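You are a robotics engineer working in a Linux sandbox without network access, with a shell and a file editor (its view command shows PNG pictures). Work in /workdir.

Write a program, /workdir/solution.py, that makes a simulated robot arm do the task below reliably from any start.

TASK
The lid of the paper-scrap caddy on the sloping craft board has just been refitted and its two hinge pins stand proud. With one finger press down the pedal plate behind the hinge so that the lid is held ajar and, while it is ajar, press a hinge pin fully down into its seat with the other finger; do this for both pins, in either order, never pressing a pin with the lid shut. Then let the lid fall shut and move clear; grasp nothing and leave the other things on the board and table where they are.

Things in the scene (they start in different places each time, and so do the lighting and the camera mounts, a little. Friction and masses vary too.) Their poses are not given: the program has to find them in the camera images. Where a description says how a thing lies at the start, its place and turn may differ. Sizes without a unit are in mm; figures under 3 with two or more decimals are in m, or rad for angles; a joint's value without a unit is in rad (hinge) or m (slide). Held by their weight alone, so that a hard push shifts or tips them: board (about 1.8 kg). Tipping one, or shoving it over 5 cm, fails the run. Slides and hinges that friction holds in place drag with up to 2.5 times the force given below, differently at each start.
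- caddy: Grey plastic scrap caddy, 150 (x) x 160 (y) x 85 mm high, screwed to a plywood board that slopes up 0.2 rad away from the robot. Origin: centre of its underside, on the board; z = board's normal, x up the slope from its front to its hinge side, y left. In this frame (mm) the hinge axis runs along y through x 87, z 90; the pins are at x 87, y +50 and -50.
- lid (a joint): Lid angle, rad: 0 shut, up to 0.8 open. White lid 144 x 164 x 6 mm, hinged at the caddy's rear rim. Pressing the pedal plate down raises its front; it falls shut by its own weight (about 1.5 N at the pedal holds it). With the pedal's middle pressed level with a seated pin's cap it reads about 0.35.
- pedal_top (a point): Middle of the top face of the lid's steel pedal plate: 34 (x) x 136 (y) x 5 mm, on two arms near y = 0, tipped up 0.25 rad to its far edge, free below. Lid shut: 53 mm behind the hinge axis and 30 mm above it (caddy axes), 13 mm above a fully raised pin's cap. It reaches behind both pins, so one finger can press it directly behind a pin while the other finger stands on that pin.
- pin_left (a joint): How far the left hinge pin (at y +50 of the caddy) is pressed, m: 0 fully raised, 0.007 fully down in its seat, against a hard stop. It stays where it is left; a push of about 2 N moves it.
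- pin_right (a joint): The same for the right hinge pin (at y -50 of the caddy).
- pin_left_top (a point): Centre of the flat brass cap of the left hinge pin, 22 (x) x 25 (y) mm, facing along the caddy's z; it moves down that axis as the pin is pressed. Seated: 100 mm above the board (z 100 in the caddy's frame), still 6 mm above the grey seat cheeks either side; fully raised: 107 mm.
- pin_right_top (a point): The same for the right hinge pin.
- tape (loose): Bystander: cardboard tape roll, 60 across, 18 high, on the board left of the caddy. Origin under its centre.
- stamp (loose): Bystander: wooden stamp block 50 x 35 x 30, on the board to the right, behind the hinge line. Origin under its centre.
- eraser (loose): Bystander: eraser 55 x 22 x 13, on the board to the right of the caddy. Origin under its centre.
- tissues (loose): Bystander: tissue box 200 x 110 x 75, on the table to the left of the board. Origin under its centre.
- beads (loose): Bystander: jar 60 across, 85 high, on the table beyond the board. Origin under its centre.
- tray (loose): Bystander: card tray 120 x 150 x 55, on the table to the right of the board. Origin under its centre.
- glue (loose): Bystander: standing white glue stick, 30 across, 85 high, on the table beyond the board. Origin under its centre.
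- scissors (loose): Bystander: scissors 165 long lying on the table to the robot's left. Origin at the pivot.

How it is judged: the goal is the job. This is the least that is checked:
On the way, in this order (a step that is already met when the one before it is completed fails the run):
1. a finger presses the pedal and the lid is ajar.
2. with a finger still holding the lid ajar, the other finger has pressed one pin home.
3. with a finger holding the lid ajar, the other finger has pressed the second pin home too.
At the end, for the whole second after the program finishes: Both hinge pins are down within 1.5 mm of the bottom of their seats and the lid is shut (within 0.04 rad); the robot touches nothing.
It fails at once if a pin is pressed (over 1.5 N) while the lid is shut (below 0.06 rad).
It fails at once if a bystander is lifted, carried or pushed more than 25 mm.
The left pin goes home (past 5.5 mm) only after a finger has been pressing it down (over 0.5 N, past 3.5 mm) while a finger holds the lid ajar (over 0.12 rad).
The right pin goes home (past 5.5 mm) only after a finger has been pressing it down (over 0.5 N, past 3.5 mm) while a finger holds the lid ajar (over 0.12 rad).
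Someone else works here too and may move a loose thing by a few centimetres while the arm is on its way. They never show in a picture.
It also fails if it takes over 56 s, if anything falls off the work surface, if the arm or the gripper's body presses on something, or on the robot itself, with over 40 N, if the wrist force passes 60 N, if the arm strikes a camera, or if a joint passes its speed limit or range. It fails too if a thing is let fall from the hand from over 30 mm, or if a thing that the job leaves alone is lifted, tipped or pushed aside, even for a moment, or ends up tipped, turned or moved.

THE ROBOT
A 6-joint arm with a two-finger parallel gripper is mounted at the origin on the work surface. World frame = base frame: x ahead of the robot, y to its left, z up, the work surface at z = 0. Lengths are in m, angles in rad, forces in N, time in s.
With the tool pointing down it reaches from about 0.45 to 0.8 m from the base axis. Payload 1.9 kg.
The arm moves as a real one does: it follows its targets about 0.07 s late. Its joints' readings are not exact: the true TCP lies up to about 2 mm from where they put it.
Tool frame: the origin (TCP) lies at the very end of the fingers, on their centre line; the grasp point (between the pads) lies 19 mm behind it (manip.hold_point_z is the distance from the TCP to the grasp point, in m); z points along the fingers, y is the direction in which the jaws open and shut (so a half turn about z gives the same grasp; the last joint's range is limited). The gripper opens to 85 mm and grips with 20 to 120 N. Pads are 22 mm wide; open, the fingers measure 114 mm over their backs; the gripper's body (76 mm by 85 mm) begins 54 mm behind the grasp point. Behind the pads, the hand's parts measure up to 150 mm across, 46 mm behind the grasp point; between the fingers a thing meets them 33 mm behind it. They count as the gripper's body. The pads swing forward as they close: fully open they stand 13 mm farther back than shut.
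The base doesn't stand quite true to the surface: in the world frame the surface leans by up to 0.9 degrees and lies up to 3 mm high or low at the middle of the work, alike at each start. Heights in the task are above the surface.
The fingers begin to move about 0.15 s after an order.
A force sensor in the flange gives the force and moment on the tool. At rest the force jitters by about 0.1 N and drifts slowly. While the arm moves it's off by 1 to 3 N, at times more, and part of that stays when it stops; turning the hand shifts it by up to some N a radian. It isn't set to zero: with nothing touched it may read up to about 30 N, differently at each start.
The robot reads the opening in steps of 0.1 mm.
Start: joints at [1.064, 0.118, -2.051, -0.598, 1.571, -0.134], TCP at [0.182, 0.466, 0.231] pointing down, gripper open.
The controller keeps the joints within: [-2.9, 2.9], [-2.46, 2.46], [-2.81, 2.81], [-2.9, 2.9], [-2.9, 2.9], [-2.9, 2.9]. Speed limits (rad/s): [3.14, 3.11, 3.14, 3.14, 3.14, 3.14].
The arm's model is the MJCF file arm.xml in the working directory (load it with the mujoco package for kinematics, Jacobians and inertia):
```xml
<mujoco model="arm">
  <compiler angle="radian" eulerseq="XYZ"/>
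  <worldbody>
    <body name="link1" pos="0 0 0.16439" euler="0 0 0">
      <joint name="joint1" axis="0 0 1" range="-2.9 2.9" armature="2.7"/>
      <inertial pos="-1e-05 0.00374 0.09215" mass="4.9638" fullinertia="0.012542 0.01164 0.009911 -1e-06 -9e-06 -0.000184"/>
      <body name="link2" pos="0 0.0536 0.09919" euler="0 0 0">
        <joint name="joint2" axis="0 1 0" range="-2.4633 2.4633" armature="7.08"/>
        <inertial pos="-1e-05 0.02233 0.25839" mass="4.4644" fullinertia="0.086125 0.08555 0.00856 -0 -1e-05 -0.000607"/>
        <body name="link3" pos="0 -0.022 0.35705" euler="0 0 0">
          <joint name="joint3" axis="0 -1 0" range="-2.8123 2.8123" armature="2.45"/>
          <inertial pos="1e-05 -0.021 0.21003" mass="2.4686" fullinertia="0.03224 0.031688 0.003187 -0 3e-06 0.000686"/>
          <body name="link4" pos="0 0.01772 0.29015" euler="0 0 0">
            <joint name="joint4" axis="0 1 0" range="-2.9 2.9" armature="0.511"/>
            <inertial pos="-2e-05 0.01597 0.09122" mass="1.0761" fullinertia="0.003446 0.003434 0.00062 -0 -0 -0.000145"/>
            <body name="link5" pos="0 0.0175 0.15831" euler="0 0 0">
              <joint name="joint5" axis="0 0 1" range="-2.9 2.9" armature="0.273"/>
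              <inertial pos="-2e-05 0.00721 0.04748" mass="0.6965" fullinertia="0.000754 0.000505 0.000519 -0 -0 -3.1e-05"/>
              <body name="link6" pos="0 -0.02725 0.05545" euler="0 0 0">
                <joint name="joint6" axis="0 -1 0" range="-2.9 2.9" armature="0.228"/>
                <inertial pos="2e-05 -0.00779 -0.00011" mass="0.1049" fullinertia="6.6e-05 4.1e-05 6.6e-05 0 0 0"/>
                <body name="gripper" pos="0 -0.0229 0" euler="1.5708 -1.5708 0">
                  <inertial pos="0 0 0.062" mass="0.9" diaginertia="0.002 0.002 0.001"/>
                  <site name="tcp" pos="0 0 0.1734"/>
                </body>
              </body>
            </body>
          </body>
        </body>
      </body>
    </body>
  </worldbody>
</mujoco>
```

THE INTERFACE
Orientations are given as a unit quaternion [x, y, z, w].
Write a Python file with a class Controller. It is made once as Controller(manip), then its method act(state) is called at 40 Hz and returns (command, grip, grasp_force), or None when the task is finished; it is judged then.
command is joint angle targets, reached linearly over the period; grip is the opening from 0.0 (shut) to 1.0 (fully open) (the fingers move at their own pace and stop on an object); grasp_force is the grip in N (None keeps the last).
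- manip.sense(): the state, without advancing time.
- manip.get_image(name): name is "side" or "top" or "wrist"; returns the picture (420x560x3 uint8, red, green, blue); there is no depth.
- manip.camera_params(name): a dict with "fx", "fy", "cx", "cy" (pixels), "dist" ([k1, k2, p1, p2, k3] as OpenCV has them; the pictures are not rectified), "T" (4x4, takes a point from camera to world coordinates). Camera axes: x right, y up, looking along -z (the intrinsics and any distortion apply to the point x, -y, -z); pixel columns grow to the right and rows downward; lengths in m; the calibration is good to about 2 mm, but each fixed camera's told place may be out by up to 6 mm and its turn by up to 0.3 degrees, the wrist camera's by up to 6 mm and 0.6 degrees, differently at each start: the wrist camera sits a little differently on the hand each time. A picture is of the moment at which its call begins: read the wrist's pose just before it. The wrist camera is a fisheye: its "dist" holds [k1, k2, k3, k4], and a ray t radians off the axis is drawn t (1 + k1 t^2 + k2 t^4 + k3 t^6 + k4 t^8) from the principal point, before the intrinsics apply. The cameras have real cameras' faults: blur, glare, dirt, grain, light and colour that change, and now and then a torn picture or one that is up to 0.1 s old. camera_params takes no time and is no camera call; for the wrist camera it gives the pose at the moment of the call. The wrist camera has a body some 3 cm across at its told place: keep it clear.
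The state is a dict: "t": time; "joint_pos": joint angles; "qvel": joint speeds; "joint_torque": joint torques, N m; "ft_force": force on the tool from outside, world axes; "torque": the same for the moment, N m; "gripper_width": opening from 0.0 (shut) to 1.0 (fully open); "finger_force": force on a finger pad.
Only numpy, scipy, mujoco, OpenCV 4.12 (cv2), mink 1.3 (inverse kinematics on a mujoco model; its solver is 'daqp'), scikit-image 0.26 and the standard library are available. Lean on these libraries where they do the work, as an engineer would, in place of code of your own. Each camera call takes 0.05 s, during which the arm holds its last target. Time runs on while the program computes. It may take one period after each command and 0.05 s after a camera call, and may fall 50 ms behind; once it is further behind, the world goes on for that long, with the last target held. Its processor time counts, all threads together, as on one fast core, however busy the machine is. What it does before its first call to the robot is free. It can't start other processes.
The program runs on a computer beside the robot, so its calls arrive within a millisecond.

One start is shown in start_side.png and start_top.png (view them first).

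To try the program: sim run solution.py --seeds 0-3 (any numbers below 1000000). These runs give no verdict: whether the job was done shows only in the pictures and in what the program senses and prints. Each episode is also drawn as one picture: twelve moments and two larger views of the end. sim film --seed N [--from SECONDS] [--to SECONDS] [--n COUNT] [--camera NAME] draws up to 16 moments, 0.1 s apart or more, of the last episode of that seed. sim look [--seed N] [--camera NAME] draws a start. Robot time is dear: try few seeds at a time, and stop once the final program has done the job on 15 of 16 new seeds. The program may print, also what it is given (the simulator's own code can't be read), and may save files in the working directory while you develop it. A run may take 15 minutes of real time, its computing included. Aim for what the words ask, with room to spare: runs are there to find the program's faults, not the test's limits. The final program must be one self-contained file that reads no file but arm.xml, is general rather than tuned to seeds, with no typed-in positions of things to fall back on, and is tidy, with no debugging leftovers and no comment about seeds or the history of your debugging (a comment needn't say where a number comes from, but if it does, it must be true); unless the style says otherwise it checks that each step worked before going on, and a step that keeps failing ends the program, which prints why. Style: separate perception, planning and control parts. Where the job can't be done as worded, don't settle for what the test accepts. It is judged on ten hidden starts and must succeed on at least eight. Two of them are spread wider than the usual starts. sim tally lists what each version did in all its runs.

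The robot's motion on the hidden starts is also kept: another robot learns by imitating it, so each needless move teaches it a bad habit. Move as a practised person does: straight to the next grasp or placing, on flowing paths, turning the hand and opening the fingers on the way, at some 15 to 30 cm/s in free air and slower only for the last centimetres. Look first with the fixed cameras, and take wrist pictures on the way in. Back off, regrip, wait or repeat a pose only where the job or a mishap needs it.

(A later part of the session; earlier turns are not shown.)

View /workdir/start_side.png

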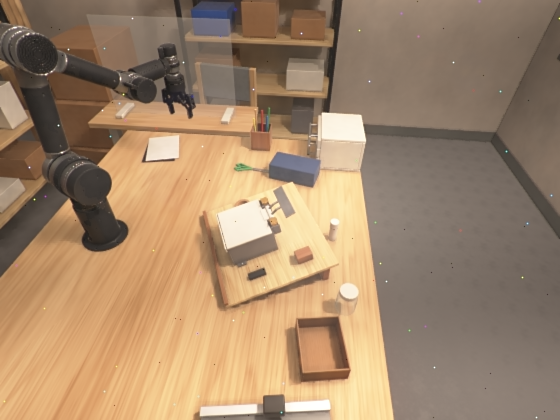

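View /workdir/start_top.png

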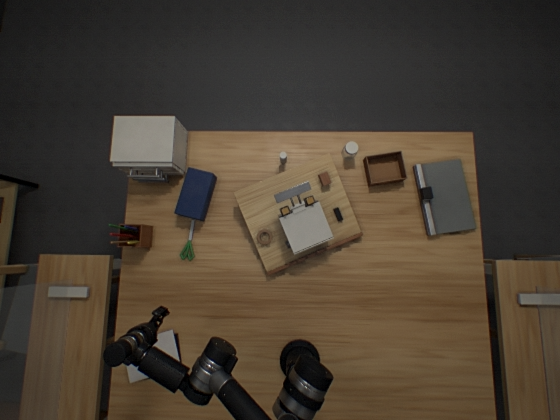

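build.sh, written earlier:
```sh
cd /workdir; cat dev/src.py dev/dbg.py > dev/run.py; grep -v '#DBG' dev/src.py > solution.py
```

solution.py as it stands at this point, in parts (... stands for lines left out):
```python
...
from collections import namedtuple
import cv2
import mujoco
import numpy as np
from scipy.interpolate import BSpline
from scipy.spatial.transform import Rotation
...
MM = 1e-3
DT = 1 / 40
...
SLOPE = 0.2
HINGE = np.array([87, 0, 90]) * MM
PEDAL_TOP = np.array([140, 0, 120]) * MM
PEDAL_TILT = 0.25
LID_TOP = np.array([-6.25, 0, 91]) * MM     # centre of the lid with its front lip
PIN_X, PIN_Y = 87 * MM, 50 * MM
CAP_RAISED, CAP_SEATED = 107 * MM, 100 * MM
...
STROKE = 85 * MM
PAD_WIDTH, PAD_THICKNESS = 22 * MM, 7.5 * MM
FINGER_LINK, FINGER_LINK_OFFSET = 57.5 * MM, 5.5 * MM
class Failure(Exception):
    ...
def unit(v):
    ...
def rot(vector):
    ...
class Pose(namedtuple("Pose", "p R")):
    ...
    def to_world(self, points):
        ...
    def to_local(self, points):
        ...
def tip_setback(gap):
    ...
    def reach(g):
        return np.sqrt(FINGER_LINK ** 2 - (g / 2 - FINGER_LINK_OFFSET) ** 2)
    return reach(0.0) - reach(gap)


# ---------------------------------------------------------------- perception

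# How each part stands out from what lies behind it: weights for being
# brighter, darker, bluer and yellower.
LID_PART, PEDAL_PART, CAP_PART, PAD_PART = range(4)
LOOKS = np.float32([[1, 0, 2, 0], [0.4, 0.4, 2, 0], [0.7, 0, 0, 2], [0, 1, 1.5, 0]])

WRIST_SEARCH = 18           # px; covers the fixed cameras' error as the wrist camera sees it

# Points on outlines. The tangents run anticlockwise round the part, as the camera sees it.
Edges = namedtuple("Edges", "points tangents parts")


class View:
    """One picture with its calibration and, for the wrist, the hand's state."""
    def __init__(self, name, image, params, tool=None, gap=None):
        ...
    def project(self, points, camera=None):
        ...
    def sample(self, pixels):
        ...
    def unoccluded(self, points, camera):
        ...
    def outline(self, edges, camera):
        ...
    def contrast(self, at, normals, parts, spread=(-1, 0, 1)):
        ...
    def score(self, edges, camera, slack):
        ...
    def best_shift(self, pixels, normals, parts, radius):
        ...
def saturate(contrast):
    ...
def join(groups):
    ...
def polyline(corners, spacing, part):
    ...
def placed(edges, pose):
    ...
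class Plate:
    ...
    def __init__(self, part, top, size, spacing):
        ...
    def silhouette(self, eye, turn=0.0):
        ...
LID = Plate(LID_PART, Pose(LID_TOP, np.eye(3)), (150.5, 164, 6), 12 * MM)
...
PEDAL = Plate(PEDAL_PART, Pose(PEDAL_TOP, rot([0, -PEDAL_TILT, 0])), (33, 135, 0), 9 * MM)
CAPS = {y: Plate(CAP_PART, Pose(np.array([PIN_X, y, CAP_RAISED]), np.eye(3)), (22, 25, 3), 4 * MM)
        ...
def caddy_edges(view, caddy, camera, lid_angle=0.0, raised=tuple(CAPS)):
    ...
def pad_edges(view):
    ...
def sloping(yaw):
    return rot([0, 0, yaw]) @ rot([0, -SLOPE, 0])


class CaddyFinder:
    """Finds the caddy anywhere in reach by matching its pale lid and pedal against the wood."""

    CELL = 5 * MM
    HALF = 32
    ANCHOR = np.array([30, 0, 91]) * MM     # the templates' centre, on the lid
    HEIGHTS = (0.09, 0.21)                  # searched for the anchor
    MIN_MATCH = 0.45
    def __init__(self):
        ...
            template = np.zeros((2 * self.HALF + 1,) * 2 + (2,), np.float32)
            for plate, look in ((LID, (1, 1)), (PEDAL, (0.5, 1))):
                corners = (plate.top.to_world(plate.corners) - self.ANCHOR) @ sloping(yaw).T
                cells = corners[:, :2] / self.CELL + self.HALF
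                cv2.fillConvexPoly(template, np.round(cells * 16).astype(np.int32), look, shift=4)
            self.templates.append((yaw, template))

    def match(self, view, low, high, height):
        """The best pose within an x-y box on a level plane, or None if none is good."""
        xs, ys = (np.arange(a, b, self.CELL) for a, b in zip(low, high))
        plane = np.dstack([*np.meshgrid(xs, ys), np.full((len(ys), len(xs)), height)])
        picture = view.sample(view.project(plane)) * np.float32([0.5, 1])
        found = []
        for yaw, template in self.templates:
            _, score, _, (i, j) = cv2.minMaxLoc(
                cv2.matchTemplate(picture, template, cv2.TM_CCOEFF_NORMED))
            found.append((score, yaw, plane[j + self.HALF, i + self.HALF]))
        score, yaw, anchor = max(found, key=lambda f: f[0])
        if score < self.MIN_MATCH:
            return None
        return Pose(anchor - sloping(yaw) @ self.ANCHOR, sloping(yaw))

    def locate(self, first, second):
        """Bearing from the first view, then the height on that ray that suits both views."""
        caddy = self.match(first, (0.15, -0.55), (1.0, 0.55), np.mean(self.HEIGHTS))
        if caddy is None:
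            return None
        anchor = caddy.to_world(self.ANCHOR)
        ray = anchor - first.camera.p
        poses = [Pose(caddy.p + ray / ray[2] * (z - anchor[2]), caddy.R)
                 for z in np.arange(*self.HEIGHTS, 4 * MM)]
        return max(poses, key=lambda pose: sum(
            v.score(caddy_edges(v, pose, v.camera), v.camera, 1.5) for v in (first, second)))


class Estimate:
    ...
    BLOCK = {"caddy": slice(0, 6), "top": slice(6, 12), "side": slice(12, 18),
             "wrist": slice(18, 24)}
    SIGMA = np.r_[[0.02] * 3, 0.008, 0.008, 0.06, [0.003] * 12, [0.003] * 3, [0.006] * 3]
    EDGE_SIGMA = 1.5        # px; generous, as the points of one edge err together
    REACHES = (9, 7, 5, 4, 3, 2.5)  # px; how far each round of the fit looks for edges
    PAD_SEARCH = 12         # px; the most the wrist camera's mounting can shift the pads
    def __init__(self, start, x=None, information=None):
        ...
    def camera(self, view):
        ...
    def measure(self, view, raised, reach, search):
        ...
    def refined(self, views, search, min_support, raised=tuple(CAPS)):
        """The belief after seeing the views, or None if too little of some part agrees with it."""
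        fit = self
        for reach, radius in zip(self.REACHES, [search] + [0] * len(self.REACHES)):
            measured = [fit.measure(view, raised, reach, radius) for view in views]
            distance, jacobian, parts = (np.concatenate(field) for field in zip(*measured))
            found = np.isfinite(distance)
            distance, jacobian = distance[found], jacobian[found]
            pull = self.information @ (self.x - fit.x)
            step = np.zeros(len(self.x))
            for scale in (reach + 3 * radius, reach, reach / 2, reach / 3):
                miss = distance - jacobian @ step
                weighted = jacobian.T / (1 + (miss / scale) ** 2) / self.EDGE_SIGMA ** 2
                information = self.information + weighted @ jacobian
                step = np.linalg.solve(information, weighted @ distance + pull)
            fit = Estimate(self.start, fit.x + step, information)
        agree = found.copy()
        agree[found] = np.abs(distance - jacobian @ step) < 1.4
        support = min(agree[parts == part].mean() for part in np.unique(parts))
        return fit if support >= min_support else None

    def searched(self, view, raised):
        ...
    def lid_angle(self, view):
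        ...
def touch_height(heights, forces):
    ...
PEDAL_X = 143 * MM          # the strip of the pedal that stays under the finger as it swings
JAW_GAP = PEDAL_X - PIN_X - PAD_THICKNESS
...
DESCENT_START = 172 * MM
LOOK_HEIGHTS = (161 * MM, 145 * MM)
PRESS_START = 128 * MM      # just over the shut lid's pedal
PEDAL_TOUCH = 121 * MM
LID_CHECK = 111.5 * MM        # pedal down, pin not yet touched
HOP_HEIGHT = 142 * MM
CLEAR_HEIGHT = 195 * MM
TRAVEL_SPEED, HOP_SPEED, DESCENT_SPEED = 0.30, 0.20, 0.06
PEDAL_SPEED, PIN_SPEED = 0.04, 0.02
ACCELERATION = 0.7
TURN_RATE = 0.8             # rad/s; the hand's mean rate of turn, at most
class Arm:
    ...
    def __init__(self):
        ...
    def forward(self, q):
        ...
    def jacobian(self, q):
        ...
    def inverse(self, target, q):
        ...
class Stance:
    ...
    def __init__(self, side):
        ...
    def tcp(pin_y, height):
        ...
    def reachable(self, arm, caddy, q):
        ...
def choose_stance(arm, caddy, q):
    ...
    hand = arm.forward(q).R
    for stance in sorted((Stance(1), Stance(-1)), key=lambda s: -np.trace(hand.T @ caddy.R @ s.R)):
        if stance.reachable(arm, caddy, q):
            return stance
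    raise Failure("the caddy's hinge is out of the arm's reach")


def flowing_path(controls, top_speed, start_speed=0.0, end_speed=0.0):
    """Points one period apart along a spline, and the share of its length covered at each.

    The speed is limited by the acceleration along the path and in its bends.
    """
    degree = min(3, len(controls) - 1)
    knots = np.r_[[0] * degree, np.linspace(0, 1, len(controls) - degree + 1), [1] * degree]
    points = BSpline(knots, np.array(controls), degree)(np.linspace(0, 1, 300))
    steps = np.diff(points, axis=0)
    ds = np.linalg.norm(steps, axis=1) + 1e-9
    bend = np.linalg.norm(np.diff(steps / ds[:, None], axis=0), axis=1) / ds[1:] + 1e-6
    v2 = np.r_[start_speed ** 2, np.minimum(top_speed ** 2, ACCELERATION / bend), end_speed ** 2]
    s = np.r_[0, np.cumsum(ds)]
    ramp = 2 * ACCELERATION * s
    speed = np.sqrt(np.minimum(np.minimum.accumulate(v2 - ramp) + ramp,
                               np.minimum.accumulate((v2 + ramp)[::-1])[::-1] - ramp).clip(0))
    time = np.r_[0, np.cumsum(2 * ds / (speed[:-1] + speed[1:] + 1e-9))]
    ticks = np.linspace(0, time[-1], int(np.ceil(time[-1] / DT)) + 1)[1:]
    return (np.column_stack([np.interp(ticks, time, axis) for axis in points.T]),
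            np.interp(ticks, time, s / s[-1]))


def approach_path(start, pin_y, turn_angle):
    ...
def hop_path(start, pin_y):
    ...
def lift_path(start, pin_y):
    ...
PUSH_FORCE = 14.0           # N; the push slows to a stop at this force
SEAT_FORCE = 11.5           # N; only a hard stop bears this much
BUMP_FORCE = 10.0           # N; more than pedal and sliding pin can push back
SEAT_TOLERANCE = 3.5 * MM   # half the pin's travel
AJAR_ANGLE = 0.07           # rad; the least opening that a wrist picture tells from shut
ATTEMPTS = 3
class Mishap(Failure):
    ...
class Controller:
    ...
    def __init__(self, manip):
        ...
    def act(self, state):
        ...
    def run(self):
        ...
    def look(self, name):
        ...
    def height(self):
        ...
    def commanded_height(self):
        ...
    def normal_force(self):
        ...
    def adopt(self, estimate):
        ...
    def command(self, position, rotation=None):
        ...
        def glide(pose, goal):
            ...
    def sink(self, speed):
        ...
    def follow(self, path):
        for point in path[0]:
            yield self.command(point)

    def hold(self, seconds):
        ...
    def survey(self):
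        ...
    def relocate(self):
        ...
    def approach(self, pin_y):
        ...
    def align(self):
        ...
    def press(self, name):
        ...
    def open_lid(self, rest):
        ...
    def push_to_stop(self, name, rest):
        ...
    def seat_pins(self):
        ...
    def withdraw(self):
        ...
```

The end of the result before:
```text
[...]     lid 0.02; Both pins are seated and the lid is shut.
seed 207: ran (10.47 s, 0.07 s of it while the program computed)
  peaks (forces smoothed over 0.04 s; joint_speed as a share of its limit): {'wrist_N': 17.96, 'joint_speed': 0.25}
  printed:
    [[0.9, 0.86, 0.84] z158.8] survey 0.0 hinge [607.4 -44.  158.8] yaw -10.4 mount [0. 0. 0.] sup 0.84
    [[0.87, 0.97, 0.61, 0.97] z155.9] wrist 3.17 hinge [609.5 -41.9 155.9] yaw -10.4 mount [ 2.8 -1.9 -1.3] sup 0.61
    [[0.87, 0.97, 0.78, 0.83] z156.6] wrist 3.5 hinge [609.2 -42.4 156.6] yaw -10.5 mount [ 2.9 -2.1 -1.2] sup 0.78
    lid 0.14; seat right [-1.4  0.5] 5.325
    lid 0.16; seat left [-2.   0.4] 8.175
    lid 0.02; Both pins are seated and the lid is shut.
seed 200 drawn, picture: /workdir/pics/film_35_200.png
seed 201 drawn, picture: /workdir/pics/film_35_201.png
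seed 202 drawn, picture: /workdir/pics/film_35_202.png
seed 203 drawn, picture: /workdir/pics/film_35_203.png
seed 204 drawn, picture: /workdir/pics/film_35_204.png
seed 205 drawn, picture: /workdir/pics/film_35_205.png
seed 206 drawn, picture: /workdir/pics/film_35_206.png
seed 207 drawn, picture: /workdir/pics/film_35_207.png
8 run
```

```bash
cd /workdir; cat > dev/t12.py <<'E'
import sys;sys.path.insert(0,'dev')
from src import *
import pickle,glob
np.set_printoptions(precision=2,suppress=True,linewidth=200)
A=Arm();F=CaddyFinder();out=[]
for f in sorted(glob.glob('data/r*.pkl'))[-8:]:
    d=pickle.load(open(f,'rb'));L=d['log']
    V=[View(n,im,p) for n,p,im,st in d['v'][:2]];e0=Estimate(F.locate(*V)).refined(V,0,0)
    n,p,im,st=d['v'][2];v=View(n,im,p,A.forward(st['joint_pos']),st['gripper_width']*STROKE);e=e0.refined([v],18,0)
    if e.support<.71:
        cam=e.camera(v);E=join([caddy_edges(v,e.caddy,cam),pad_edges(v)]);k=4;x0,y0=225,95
        o=cv2.resize(im[y0:y0+190,x0:x0+140,::-1],None,fx=k,fy=k,interpolation=cv2.INTER_CUBIC)
        for u in v.project(E.points,cam): cv2.circle(o,tuple(((u-[x0,y0]+.5)*k).astype(int).tolist()),1,(0,0,255),-1)
        out.append(o)
top=np.hstack(out);g=np.full((330,top.shape[1],3),255,np.uint8)
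sp=np.linalg.norm(np.diff(L[:,-3:],axis=0),axis=1)/np.diff(L[:,0])
cv2.polylines(g,[np.c_[L[1:,0]/10*g.shape[1],320-sp*1000].astype(np.int32)],False,(0,0,255))
cv2.polylines(g,[np.c_[L[:,0]/10*g.shape[1],320-(L[:,2]-.1)*2000].astype(np.int32)],False,(255,0,0))
cv2.imwrite('/tmp/a.png',np.vstack([top,g]))
q0=np.array([1.064,0.118,-2.051,-0.598,1.571,-0.134]);worst=0;n=0;flips=0;low=9
for x in(.36,.45,.55,.65):
  for y in(-.25,0,.25):
    for yaw in np.radians([-60,-40,0,30,45,60]):
        c=Pose(np.array([x,y,.05]),sloping(yaw));n+=1
        try: s=choose_stance(A,c,q0)
        except Failure: print('unreachable',x,y,np.degrees(yaw));continue
        flips+=s.side<0
        t=A.forward(q0);h=Pose(c.to_local(t.p),c.R.T@t.R);turn=Rotation.from_matrix(s.R@h.R.T).as_rotvec();q=q0
        for p,u in zip(*approach_path(h.p,s.pins[0][1],np.linalg.norm(turn))):
            u=min(1,u/.95);q1=A.inverse(Pose(c.to_world(p),c.R@rot(turn*u*u*(3-2*u))@h.R),q)
            if q1 is None: print('path fails',x,y,np.degrees(yaw),s.side,q);break
            worst=max(worst,np.abs(q1-q).max()/DT);q=q1
            if abs(p[1])<.2 and -.15<p[0]<.25: low=min(low,p[2])
print(n,flips,worst,low)
E
python dev/t12.py
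```

View /tmp/a.png

```text
72 9 1.9894376249136414 0.16912068517788054
```

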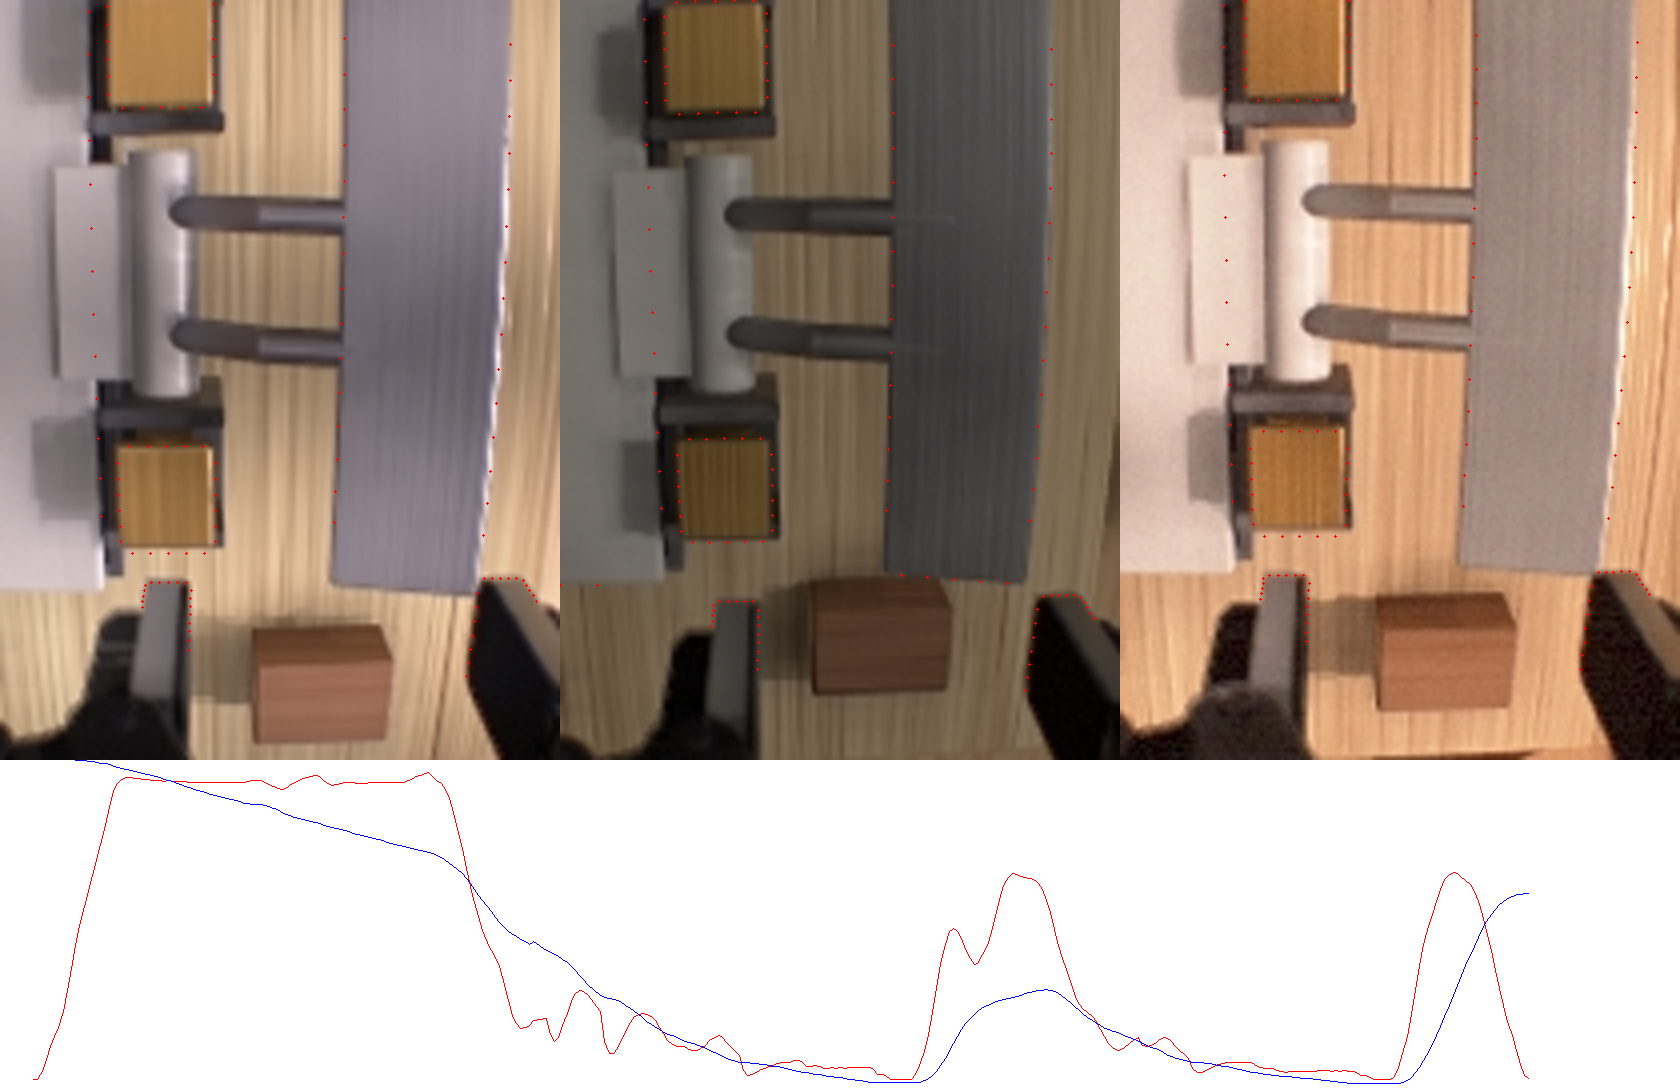

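```bash
cd /workdir; python - <<'E'
s=open('dev/src.py').read()
def rep(a,b):
    global s
    assert s.count(a)==1,a
    s=s.replace(a,b)
rep("jacobian @ step) < 1.4","jacobian @ step) < TOLERANCE[parts[found]]")
rep("\nWRIST_SEARCH = 18","# How near an edge must lie to agree with a fit, in px. A cap's height is not known exactly.\nTOLERANCE = np.array([1.4, 1.4, 2.0, 1.4])\n\nWRIST_SEARCH = 18")
rep("top_speed, start_speed=0.0, end_speed","top_speed, end_speed");rep("np.r_[start_speed ** 2,","np.r_[0.0,")
rep('"""Points one period apart along a spline, and','"""Points one period apart along a spline from rest, and')
rep('''    degree = min(3, len(controls) - 1)
    knots = np.r_[[0] * degree, np.linspace(0, 1, len(controls) - degree + 1), [1] * degree]
    points = BSpline(knots, np.array(controls), degree)''','''    knots = np.r_[0, 0, 0, np.linspace(0, 1, len(controls) - 2), 1, 1, 1]
    points = BSpline(knots, np.array(controls), 3)''')
rep("def match(self, view, low, high, height):","def match(self, view):")
rep('"""The best pose within an x-y box on a level plane, or None if none is good."""','"""The best pose on a level plane through the workspace, or None if none is good."""')
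rep("xs, ys = (np.arange(a, b, self.CELL) for a, b in zip(low, high))","xs, ys = (np.arange(*span, self.CELL) for span in (self.X_SPAN, self.Y_SPAN))")
rep("np.full((len(ys), len(xs)), height)","np.full((len(ys), len(xs)), np.mean(self.Z_SPAN))")
rep("self.match(first, (0.15, -0.55), (1.0, 0.55), np.mean(self.HEIGHTS))","self.match(first)")
rep("np.arange(*self.HEIGHTS","np.arange(*self.Z_SPAN")
rep("    HEIGHTS = (0.09, 0.21)                  # searched for the anchor","    X_SPAN, Y_SPAN, Z_SPAN = (0.15, 1.0), (-0.55, 0.55), (0.09, 0.21)   # the space searched")
rep("        for point in path[0]:","        points, _ = path\n        for point in points:")
rep('''# How each part stands out from what lies behind it: weights for being
# brighter, darker, bluer and yellower.
LID_PART, PEDAL_PART, CAP_PART, PAD_PART = range(4)
''','''LID_PART, PEDAL_PART, CAP_PART, PAD_PART = range(4)
# How each part stands out from what lies behind it: weights for being
# brighter, darker, bluer and yellower.
''')
open('dev/src.py','w').write(s)
E
sh dev/build.sh; python dev/t5.py | grep -E 'accepted|\|'; sed -n 335,425p solution.py; grep -n -i -E 'dbg|seed ' solution.py
```

```bash
cd /workdir; sim run solution.py --seeds 300-307
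```

```text
8 0 accepted 40 err med/max 0.8 [1.6 1.8 1.9] rej sup None
8 6 accepted 37 err med/max 0.8 [1.9 2.3 2.4] rej sup 0.25
30 0 accepted 30 err med/max 1.5 [2.6 2.6 2.7] rej sup 0.29545454545454547
0.4 0.23 | 0.5 0.02 | 0.4 0.2 | 0.5 0.02 | 0.3 0.02 | 0.5 0.02 | 0.3 0.03 | 0.5 0.19 | 
8 0 accepted 40 err med/max 0.7 [1.2 1.5 1.7] rej sup None
8 6 accepted 39 err med/max 1.0 [1.9 2.  2.2] rej sup 0.19444444444444445
30 0 accepted 29 err med/max 2.0 [3.5 4.3 5.2] rej sup 0.45454545454545453
1.2 0.02 | 0.9 0.02 | 1.0 0.02 | 1.0 0.02 | 0.9 0.1 | 1.0 0.12 | 1.0 0.19 | 1.0 0.02 | 
8 0 accepted 40 err med/max 0.8 [1.7 1.8 1.9] rej sup None
8 6 accepted 40 err med/max 1.2 [2.9 3.2 4.2] rej sup None
30 0 accepted 26 err med/max 1.8 [4.3 6.  6.9] rej sup 0.4090909090909091
1.6 0.02 | 1.5 0.02 | 1.5 0.02 | 1.7 0.02 | 1.5 0.08 | 1.5 0.02 | 1.6 0.02 | 1.4 0.02 | 
8 0 accepted 40 err med/max 0.7 [1.3 1.5 1.7] rej sup None
8 6 accepted 40 err med/max 1.0 [2.3 2.4 2.9] rej sup None
30 0 accepted 29 err med/max 2.4 [ 4.3  4.7 13.4] rej sup 0.3103448275862069
1.0 0.02 | 0.8 0.11 | 1.0 0.11 | 0.9 0.4 | 0.9 0.02 | 0.9 0.12 | 0.8 0.08 | 1.0 0.02 | 
        for reach, radius in zip(self.REACHES, [search] + [0] * len(self.REACHES)):
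            measured = [fit.measure(view, raised, reach, radius) for view in views]
            distance, jacobian, parts = (np.concatenate(field) for field in zip(*measured))
            found = np.isfinite(distance)
            distance, jacobian = distance[found], jacobian[found]
            pull = self.information @ (self.x - fit.x)
            step = np.zeros(len(self.x))
            for scale in (reach + 3 * radius, reach, reach / 2, reach / 3):
                miss = distance - jacobian @ step
                weighted = jacobian.T / (1 + (miss / scale) ** 2) / self.EDGE_SIGMA ** 2
                information = self.information + weighted @ jacobian
                step = np.linalg.solve(information, weighted @ distance + pull)
            fit = Estimate(self.start, fit.x + step, information)
        agree = found.copy()
        agree[found] = np.abs(distance - jacobian @ step) < TOLERANCE[parts[found]]
        support = min(agree[parts == part].mean() for part in np.unique(parts))
        return fit if support >= min_support else None

    def searched(self, view, raised):
        """A fresh belief from one wrist picture, allowing that the board has moved."""
        steps = np.arange(-2, 3) * 24 * MM
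        guesses = [Pose(self.caddy.p + [dx, dy, 0], rot([0, 0, turn]) @ self.caddy.R)
                   for dx in steps for dy in steps for turn in (0, -0.1, 0.1)]
        guesses.sort(key=lambda guess: np.linalg.norm(guess.p - self.caddy.p))
        for guess in guesses:
            fit = Estimate(guess).refined([view], WRIST_SEARCH, min_support=0.55, raised=raised)
            if fit:
                return fit
        return None

    def lid_angle(self, view):
        """The angle that best explains the edges of lid and pedal, allowing for a height error."""
        camera = self.camera(view)
        poses = [Pose(self.caddy.to_world([0, 0, dz * MM]), self.caddy.R) for dz in (-2.5, 0, 2.5)]
        return max(np.arange(0.0, 0.37, 0.02), key=lambda angle: max(
            view.score(caddy_edges(view, pose, camera, angle, raised=()), camera, 0.5)
            for pose in poses))


def touch_height(heights, forces):
    """The height at which the force first steps up in a descent, or None if it does not."""
    forces = np.minimum(forces, 2.5)    # N; so that a later, larger step does not outweigh it
    splits = range(2, len(forces) - 2)
    if not splits:
        return None
    i = min(splits, key=lambda i: i * forces[:i].var() + (len(forces) - i) * forces[i:].var())
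    if forces[i:].mean() - forces[:i].mean() < 0.8:
        return None
    return (heights[i - 1] + heights[i]) / 2


# ------------------------------------------------------------------ planning

PEDAL_X = 143 * MM          # the strip of the pedal that stays under the finger as it swings
JAW_GAP = PEDAL_X - PIN_X - PAD_THICKNESS

# Heights of the fingertips above the board.
DESCENT_START = 172 * MM
LOOK_HEIGHTS = (161 * MM, 145 * MM)
PRESS_START = 128 * MM      # just over the shut lid's pedal
PEDAL_TOUCH = 121 * MM
LID_CHECK = 111.5 * MM        # pedal down, pin not yet touched
HOP_HEIGHT = 142 * MM
CLEAR_HEIGHT = 195 * MM

TRAVEL_SPEED, HOP_SPEED, DESCENT_SPEED = 0.30, 0.20, 0.06
PEDAL_SPEED, PIN_SPEED = 0.04, 0.02
ACCELERATION = 0.7
TURN_RATE = 0.8             # rad/s; the hand's mean rate of turn, at most


class Arm:
    """Kinematics of the arm."""

    def __init__(self):
        self.model = mujoco.MjModel.from_xml_path("arm.xml")
        self.data = mujoco.MjData(self.model)
        self.tcp = self.model.site("tcp").id
        self.low, self.high = self.model.jnt_range.T + [[0.04], [-0.04]]

    def forward(self, q):
        self.data.qpos[:] = q
        mujoco.mj_kinematics(self.model, self.data)
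        return Pose(self.data.site_xpos[self.tcp].copy(),
                    self.data.site_xmat[self.tcp].reshape(3, 3).copy())

    def jacobian(self, q):
        self.forward(q)
        mujoco.mj_comPos(self.model, self.data)
        jacobian = np.zeros((6, self.model.nv))
        mujoco.mj_jacSite(self.model, self.data, jacobian[:3], jacobian[3:], self.tcp)
459:        seed = np.r_[bearing, q[1:5], -self.side * np.pi / 2]
```

```text
seed 300: ran (9.28 s, 0.08 s of it while the program computed)
  peaks (forces smoothed over 0.04 s; joint_speed as a share of its limit): {'wrist_N': 17.0, 'joint_speed': 0.23}
  printed:
    Both pins are seated and the lid is shut.
seed 301: ran (9.77 s, 0.07 s of it while the program computed)
  peaks (forces smoothed over 0.04 s; joint_speed as a share of its limit): {'wrist_N': 16.88, 'joint_speed': 0.36}
  printed:
    Both pins are seated and the lid is shut.
seed 302: ran (9.17 s, 0.07 s of it while the program computed)
  peaks (forces smoothed over 0.04 s; joint_speed as a share of its limit): {'wrist_N': 17.58, 'joint_speed': 0.4}
  printed:
    Both pins are seated and the lid is shut.
seed 303: ran (10.2 s, 0.07 s of it while the program computed)
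  peaks (forces smoothed over 0.04 s; joint_speed as a share of its limit): {'wrist_N': 21.04, 'joint_speed': 0.29}
  printed:
    Both pins are seated and the lid is shut.
seed 304: ran (9.46 s, 0.08 s of it while the program computed)
  peaks (forces smoothed over 0.04 s; joint_speed as a share of its limit): {'wrist_N': 16.77, 'joint_speed': 0.36}
  printed:
    Both pins are seated and the lid is shut.
seed 305: ran (9.56 s, 0.08 s of it while the program computed)
  peaks (forces smoothed over 0.04 s; joint_speed as a share of its limit): {'wrist_N': 20.83, 'joint_speed': 0.3}
  printed:
    Both pins are seated and the lid is shut.
seed 306: ran (9.7 s, 0.07 s of it while the program computed)
  peaks (forces smoothed over 0.04 s; joint_speed as a share of its limit): {'wrist_N': 21.8, 'joint_speed': 0.33}
  printed:
    Both pins are seated and the lid is shut.
seed 307: ran (9.6 s, 0.07 s of it while the program computed)
  peaks (forces smoothed over 0.04 s; joint_speed as a share of its limit): {'wrist_N': 15.96, 'joint_speed': 0.35}
  printed:
    Both pins are seated and the lid is shut.
seed 300 drawn, picture: /workdir/pics/film_43_300.png
seed 301 drawn, picture: /workdir/pics/film_43_301.png
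seed 302 drawn, picture: /workdir/pics/film_43_302.png
seed 303 drawn, picture: /workdir/pics/film_43_303.png
seed 304 drawn, picture: /workdir/pics/film_43_304.png
seed 305 drawn, picture: /workdir/pics/film_43_305.png
seed 306 drawn, picture: /workdir/pics/film_43_306.png
seed 307 drawn, picture: /workdir/pics/film_43_307.png
8 run
```

```bash
cd /workdir; sim run solution.py --seeds 308-315 | grep -v drawn; sim film --seed 306 --from 3.6 --to 8.6 --n 16 --camera wrist; sim tally | tail -15; python - <<'E'
import cv2,glob,numpy as np
ims=[cv2.imread(sorted(glob.glob(f'pics/film_*_{s}.png'))[0])[675:] for s in range(300,316)]
ims=[cv2.resize(np.hstack([i[130:370,190:420],i[120:360,780:1050]]),None,fx=1,fy=1) for i in ims]
cv2.imwrite('/tmp/a.png',np.vstack([np.hstack(ims[i:i+4]) for i in range(0,16,4)]))
E
```

View /tmp/a.png

```text
seed 308: ran (9.62 s, 0.07 s of it while the program computed)
  peaks (forces smoothed over 0.04 s; joint_speed as a share of its limit): {'wrist_N': 16.56, 'joint_speed': 0.31}
  printed:
    Both pins are seated and the lid is shut.
seed 309: ran (9.9 s, 0.07 s of it while the program computed)
  peaks (forces smoothed over 0.04 s; joint_speed as a share of its limit): {'wrist_N': 20.83, 'joint_speed': 0.39}
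  printed:
    Both pins are seated and the lid is shut.
seed 310: ran (9.65 s, 0.07 s of it while the program computed)
  peaks (forces smoothed over 0.04 s; joint_speed as a share of its limit): {'wrist_N': 17.71, 'joint_speed': 0.4}
  printed:
    Both pins are seated and the lid is shut.
seed 311: ran (9.72 s, 0.07 s of it while the program computed)
  peaks (forces smoothed over 0.04 s; joint_speed as a share of its limit): {'wrist_N': 16.61, 'joint_speed': 0.32}
  printed:
    Both pins are seated and the lid is shut.
seed 312: ran (9.67 s, 0.07 s of it while the program computed)
  peaks (forces smoothed over 0.04 s; joint_speed as a share of its limit): {'wrist_N': 17.61, 'joint_speed': 0.22}
  printed:
    Both pins are seated and the lid is shut.
seed 313: ran (9.99 s, 0.07 s of it while the program computed)
  peaks (forces smoothed over 0.04 s; joint_speed as a share of its limit): {'wrist_N': 17.87, 'joint_speed': 0.35}
  printed:
    Both pins are seated and the lid is shut.
seed 314: ran (9.83 s, 0.08 s of it while the program computed)
  peaks (forces smoothed over 0.04 s; joint_speed as a share of its limit): {'wrist_N': 17.08, 'joint_speed': 0.31}
  printed:
    Both pins are seated and the lid is shut.
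seed 315: ran (9.54 s, 0.07 s of it while the program computed)
  peaks (forces smoothed over 0.04 s; joint_speed as a share of its limit): {'wrist_N': 17.38, 'joint_speed': 0.27}
  printed:
    Both pins are seated and the lid is shut.
8 run
picture: /workdir/pics/part_0_306.png
version 1, dev/cap.py: 8 runs, on seeds 0-7; peak wrist force 0 N, highest fall 0 mm, largest shift of a thing to be left alone 0 mm
version 2, dev/cap2.py: 4 runs, on seeds 0-3; peak wrist force 2 N, highest fall 0 mm, largest shift of a thing to be left alone 0 mm
version 3, dev/run.py: 1 runs, on seeds 0; peak wrist force 17 N, highest fall 0 mm, largest shift of a thing to be left alone 1 mm
version 4, dev/run.py: 4 runs, on seeds 0-3; peak wrist force 18 N, highest fall 0 mm, largest shift of a thing to be left alone 1 mm
version 5, dev/run_moved.py: 1 runs, on seeds 4; peak wrist force 17 N, highest fall 0 mm, largest shift of a thing to be left alone 1 mm
version 6, dev/run_flip.py: 1 runs, on seeds 5; peak wrist force 17 N, highest fall 0 mm, largest shift of a thing to be left alone 1 mm
version 7, dev/run.py: 8 runs, on seeds 100-107; peak wrist force 21 N, highest fall 0 mm, largest shift of a thing to be left alone 1 mm
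version 8, dev/run.py: 8 runs, on seeds 200-207; peak wrist force 18 N, highest fall 0 mm, largest shift of a thing to be left alone 1 mm
version 9, solution.py as it stands: 16 runs, on seeds 300-315; peak wrist force 22 N, highest fall 0 mm, largest shift of a thing to be left alone 1 mm
```

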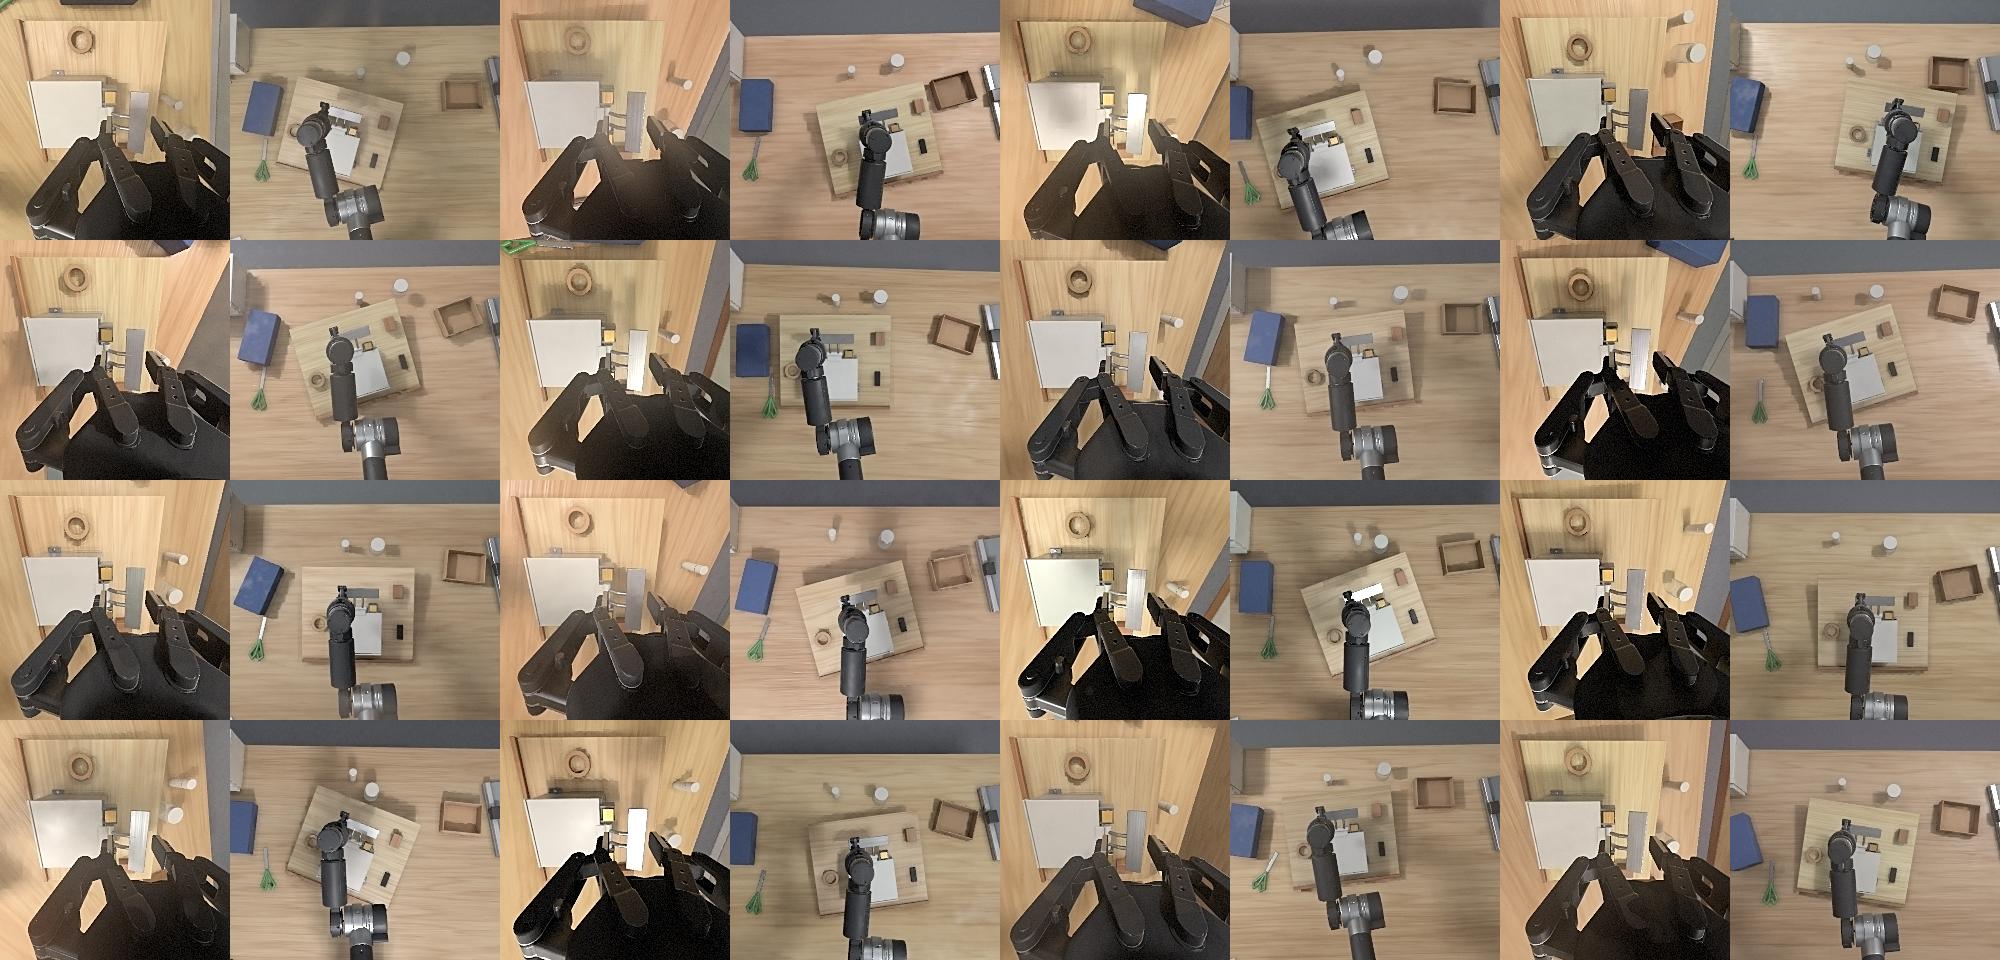

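View /workdir/pics/part_0_306.png

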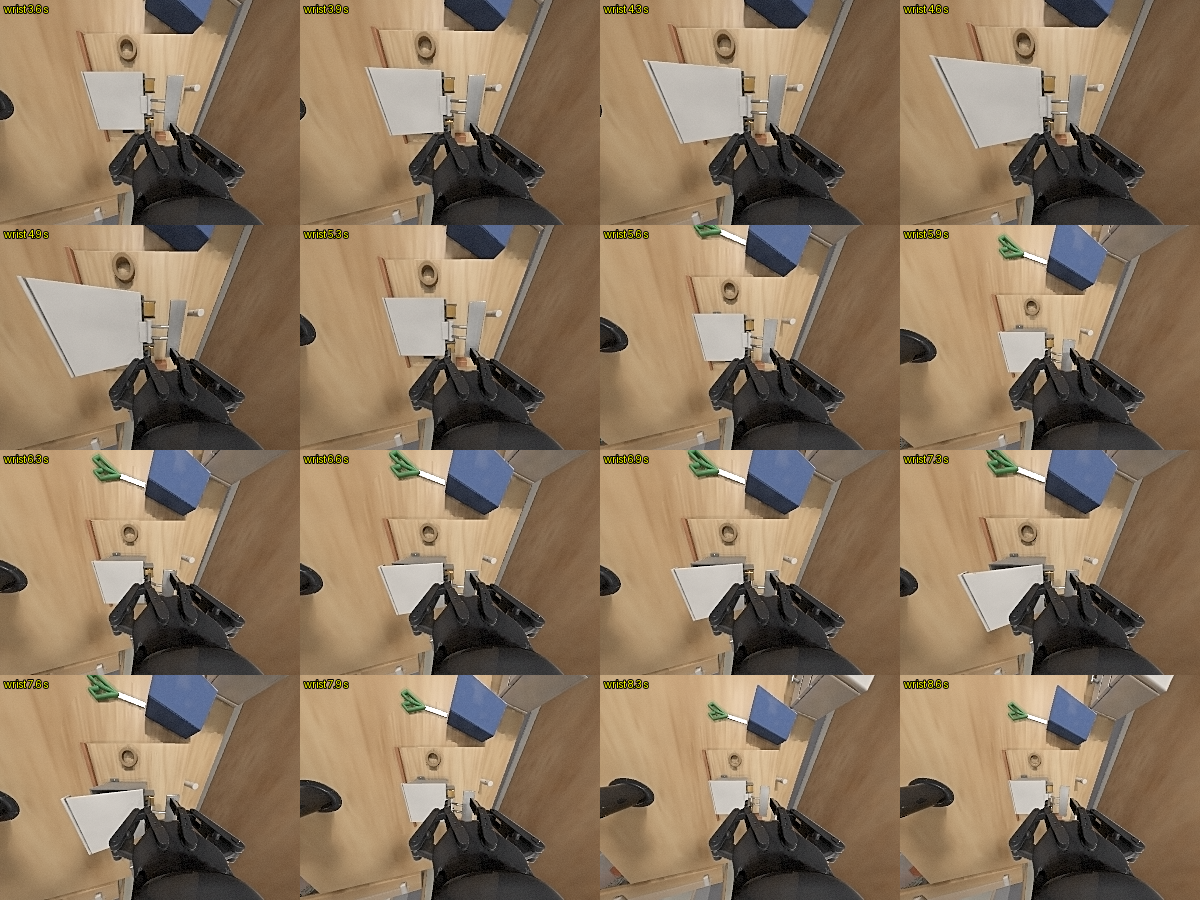

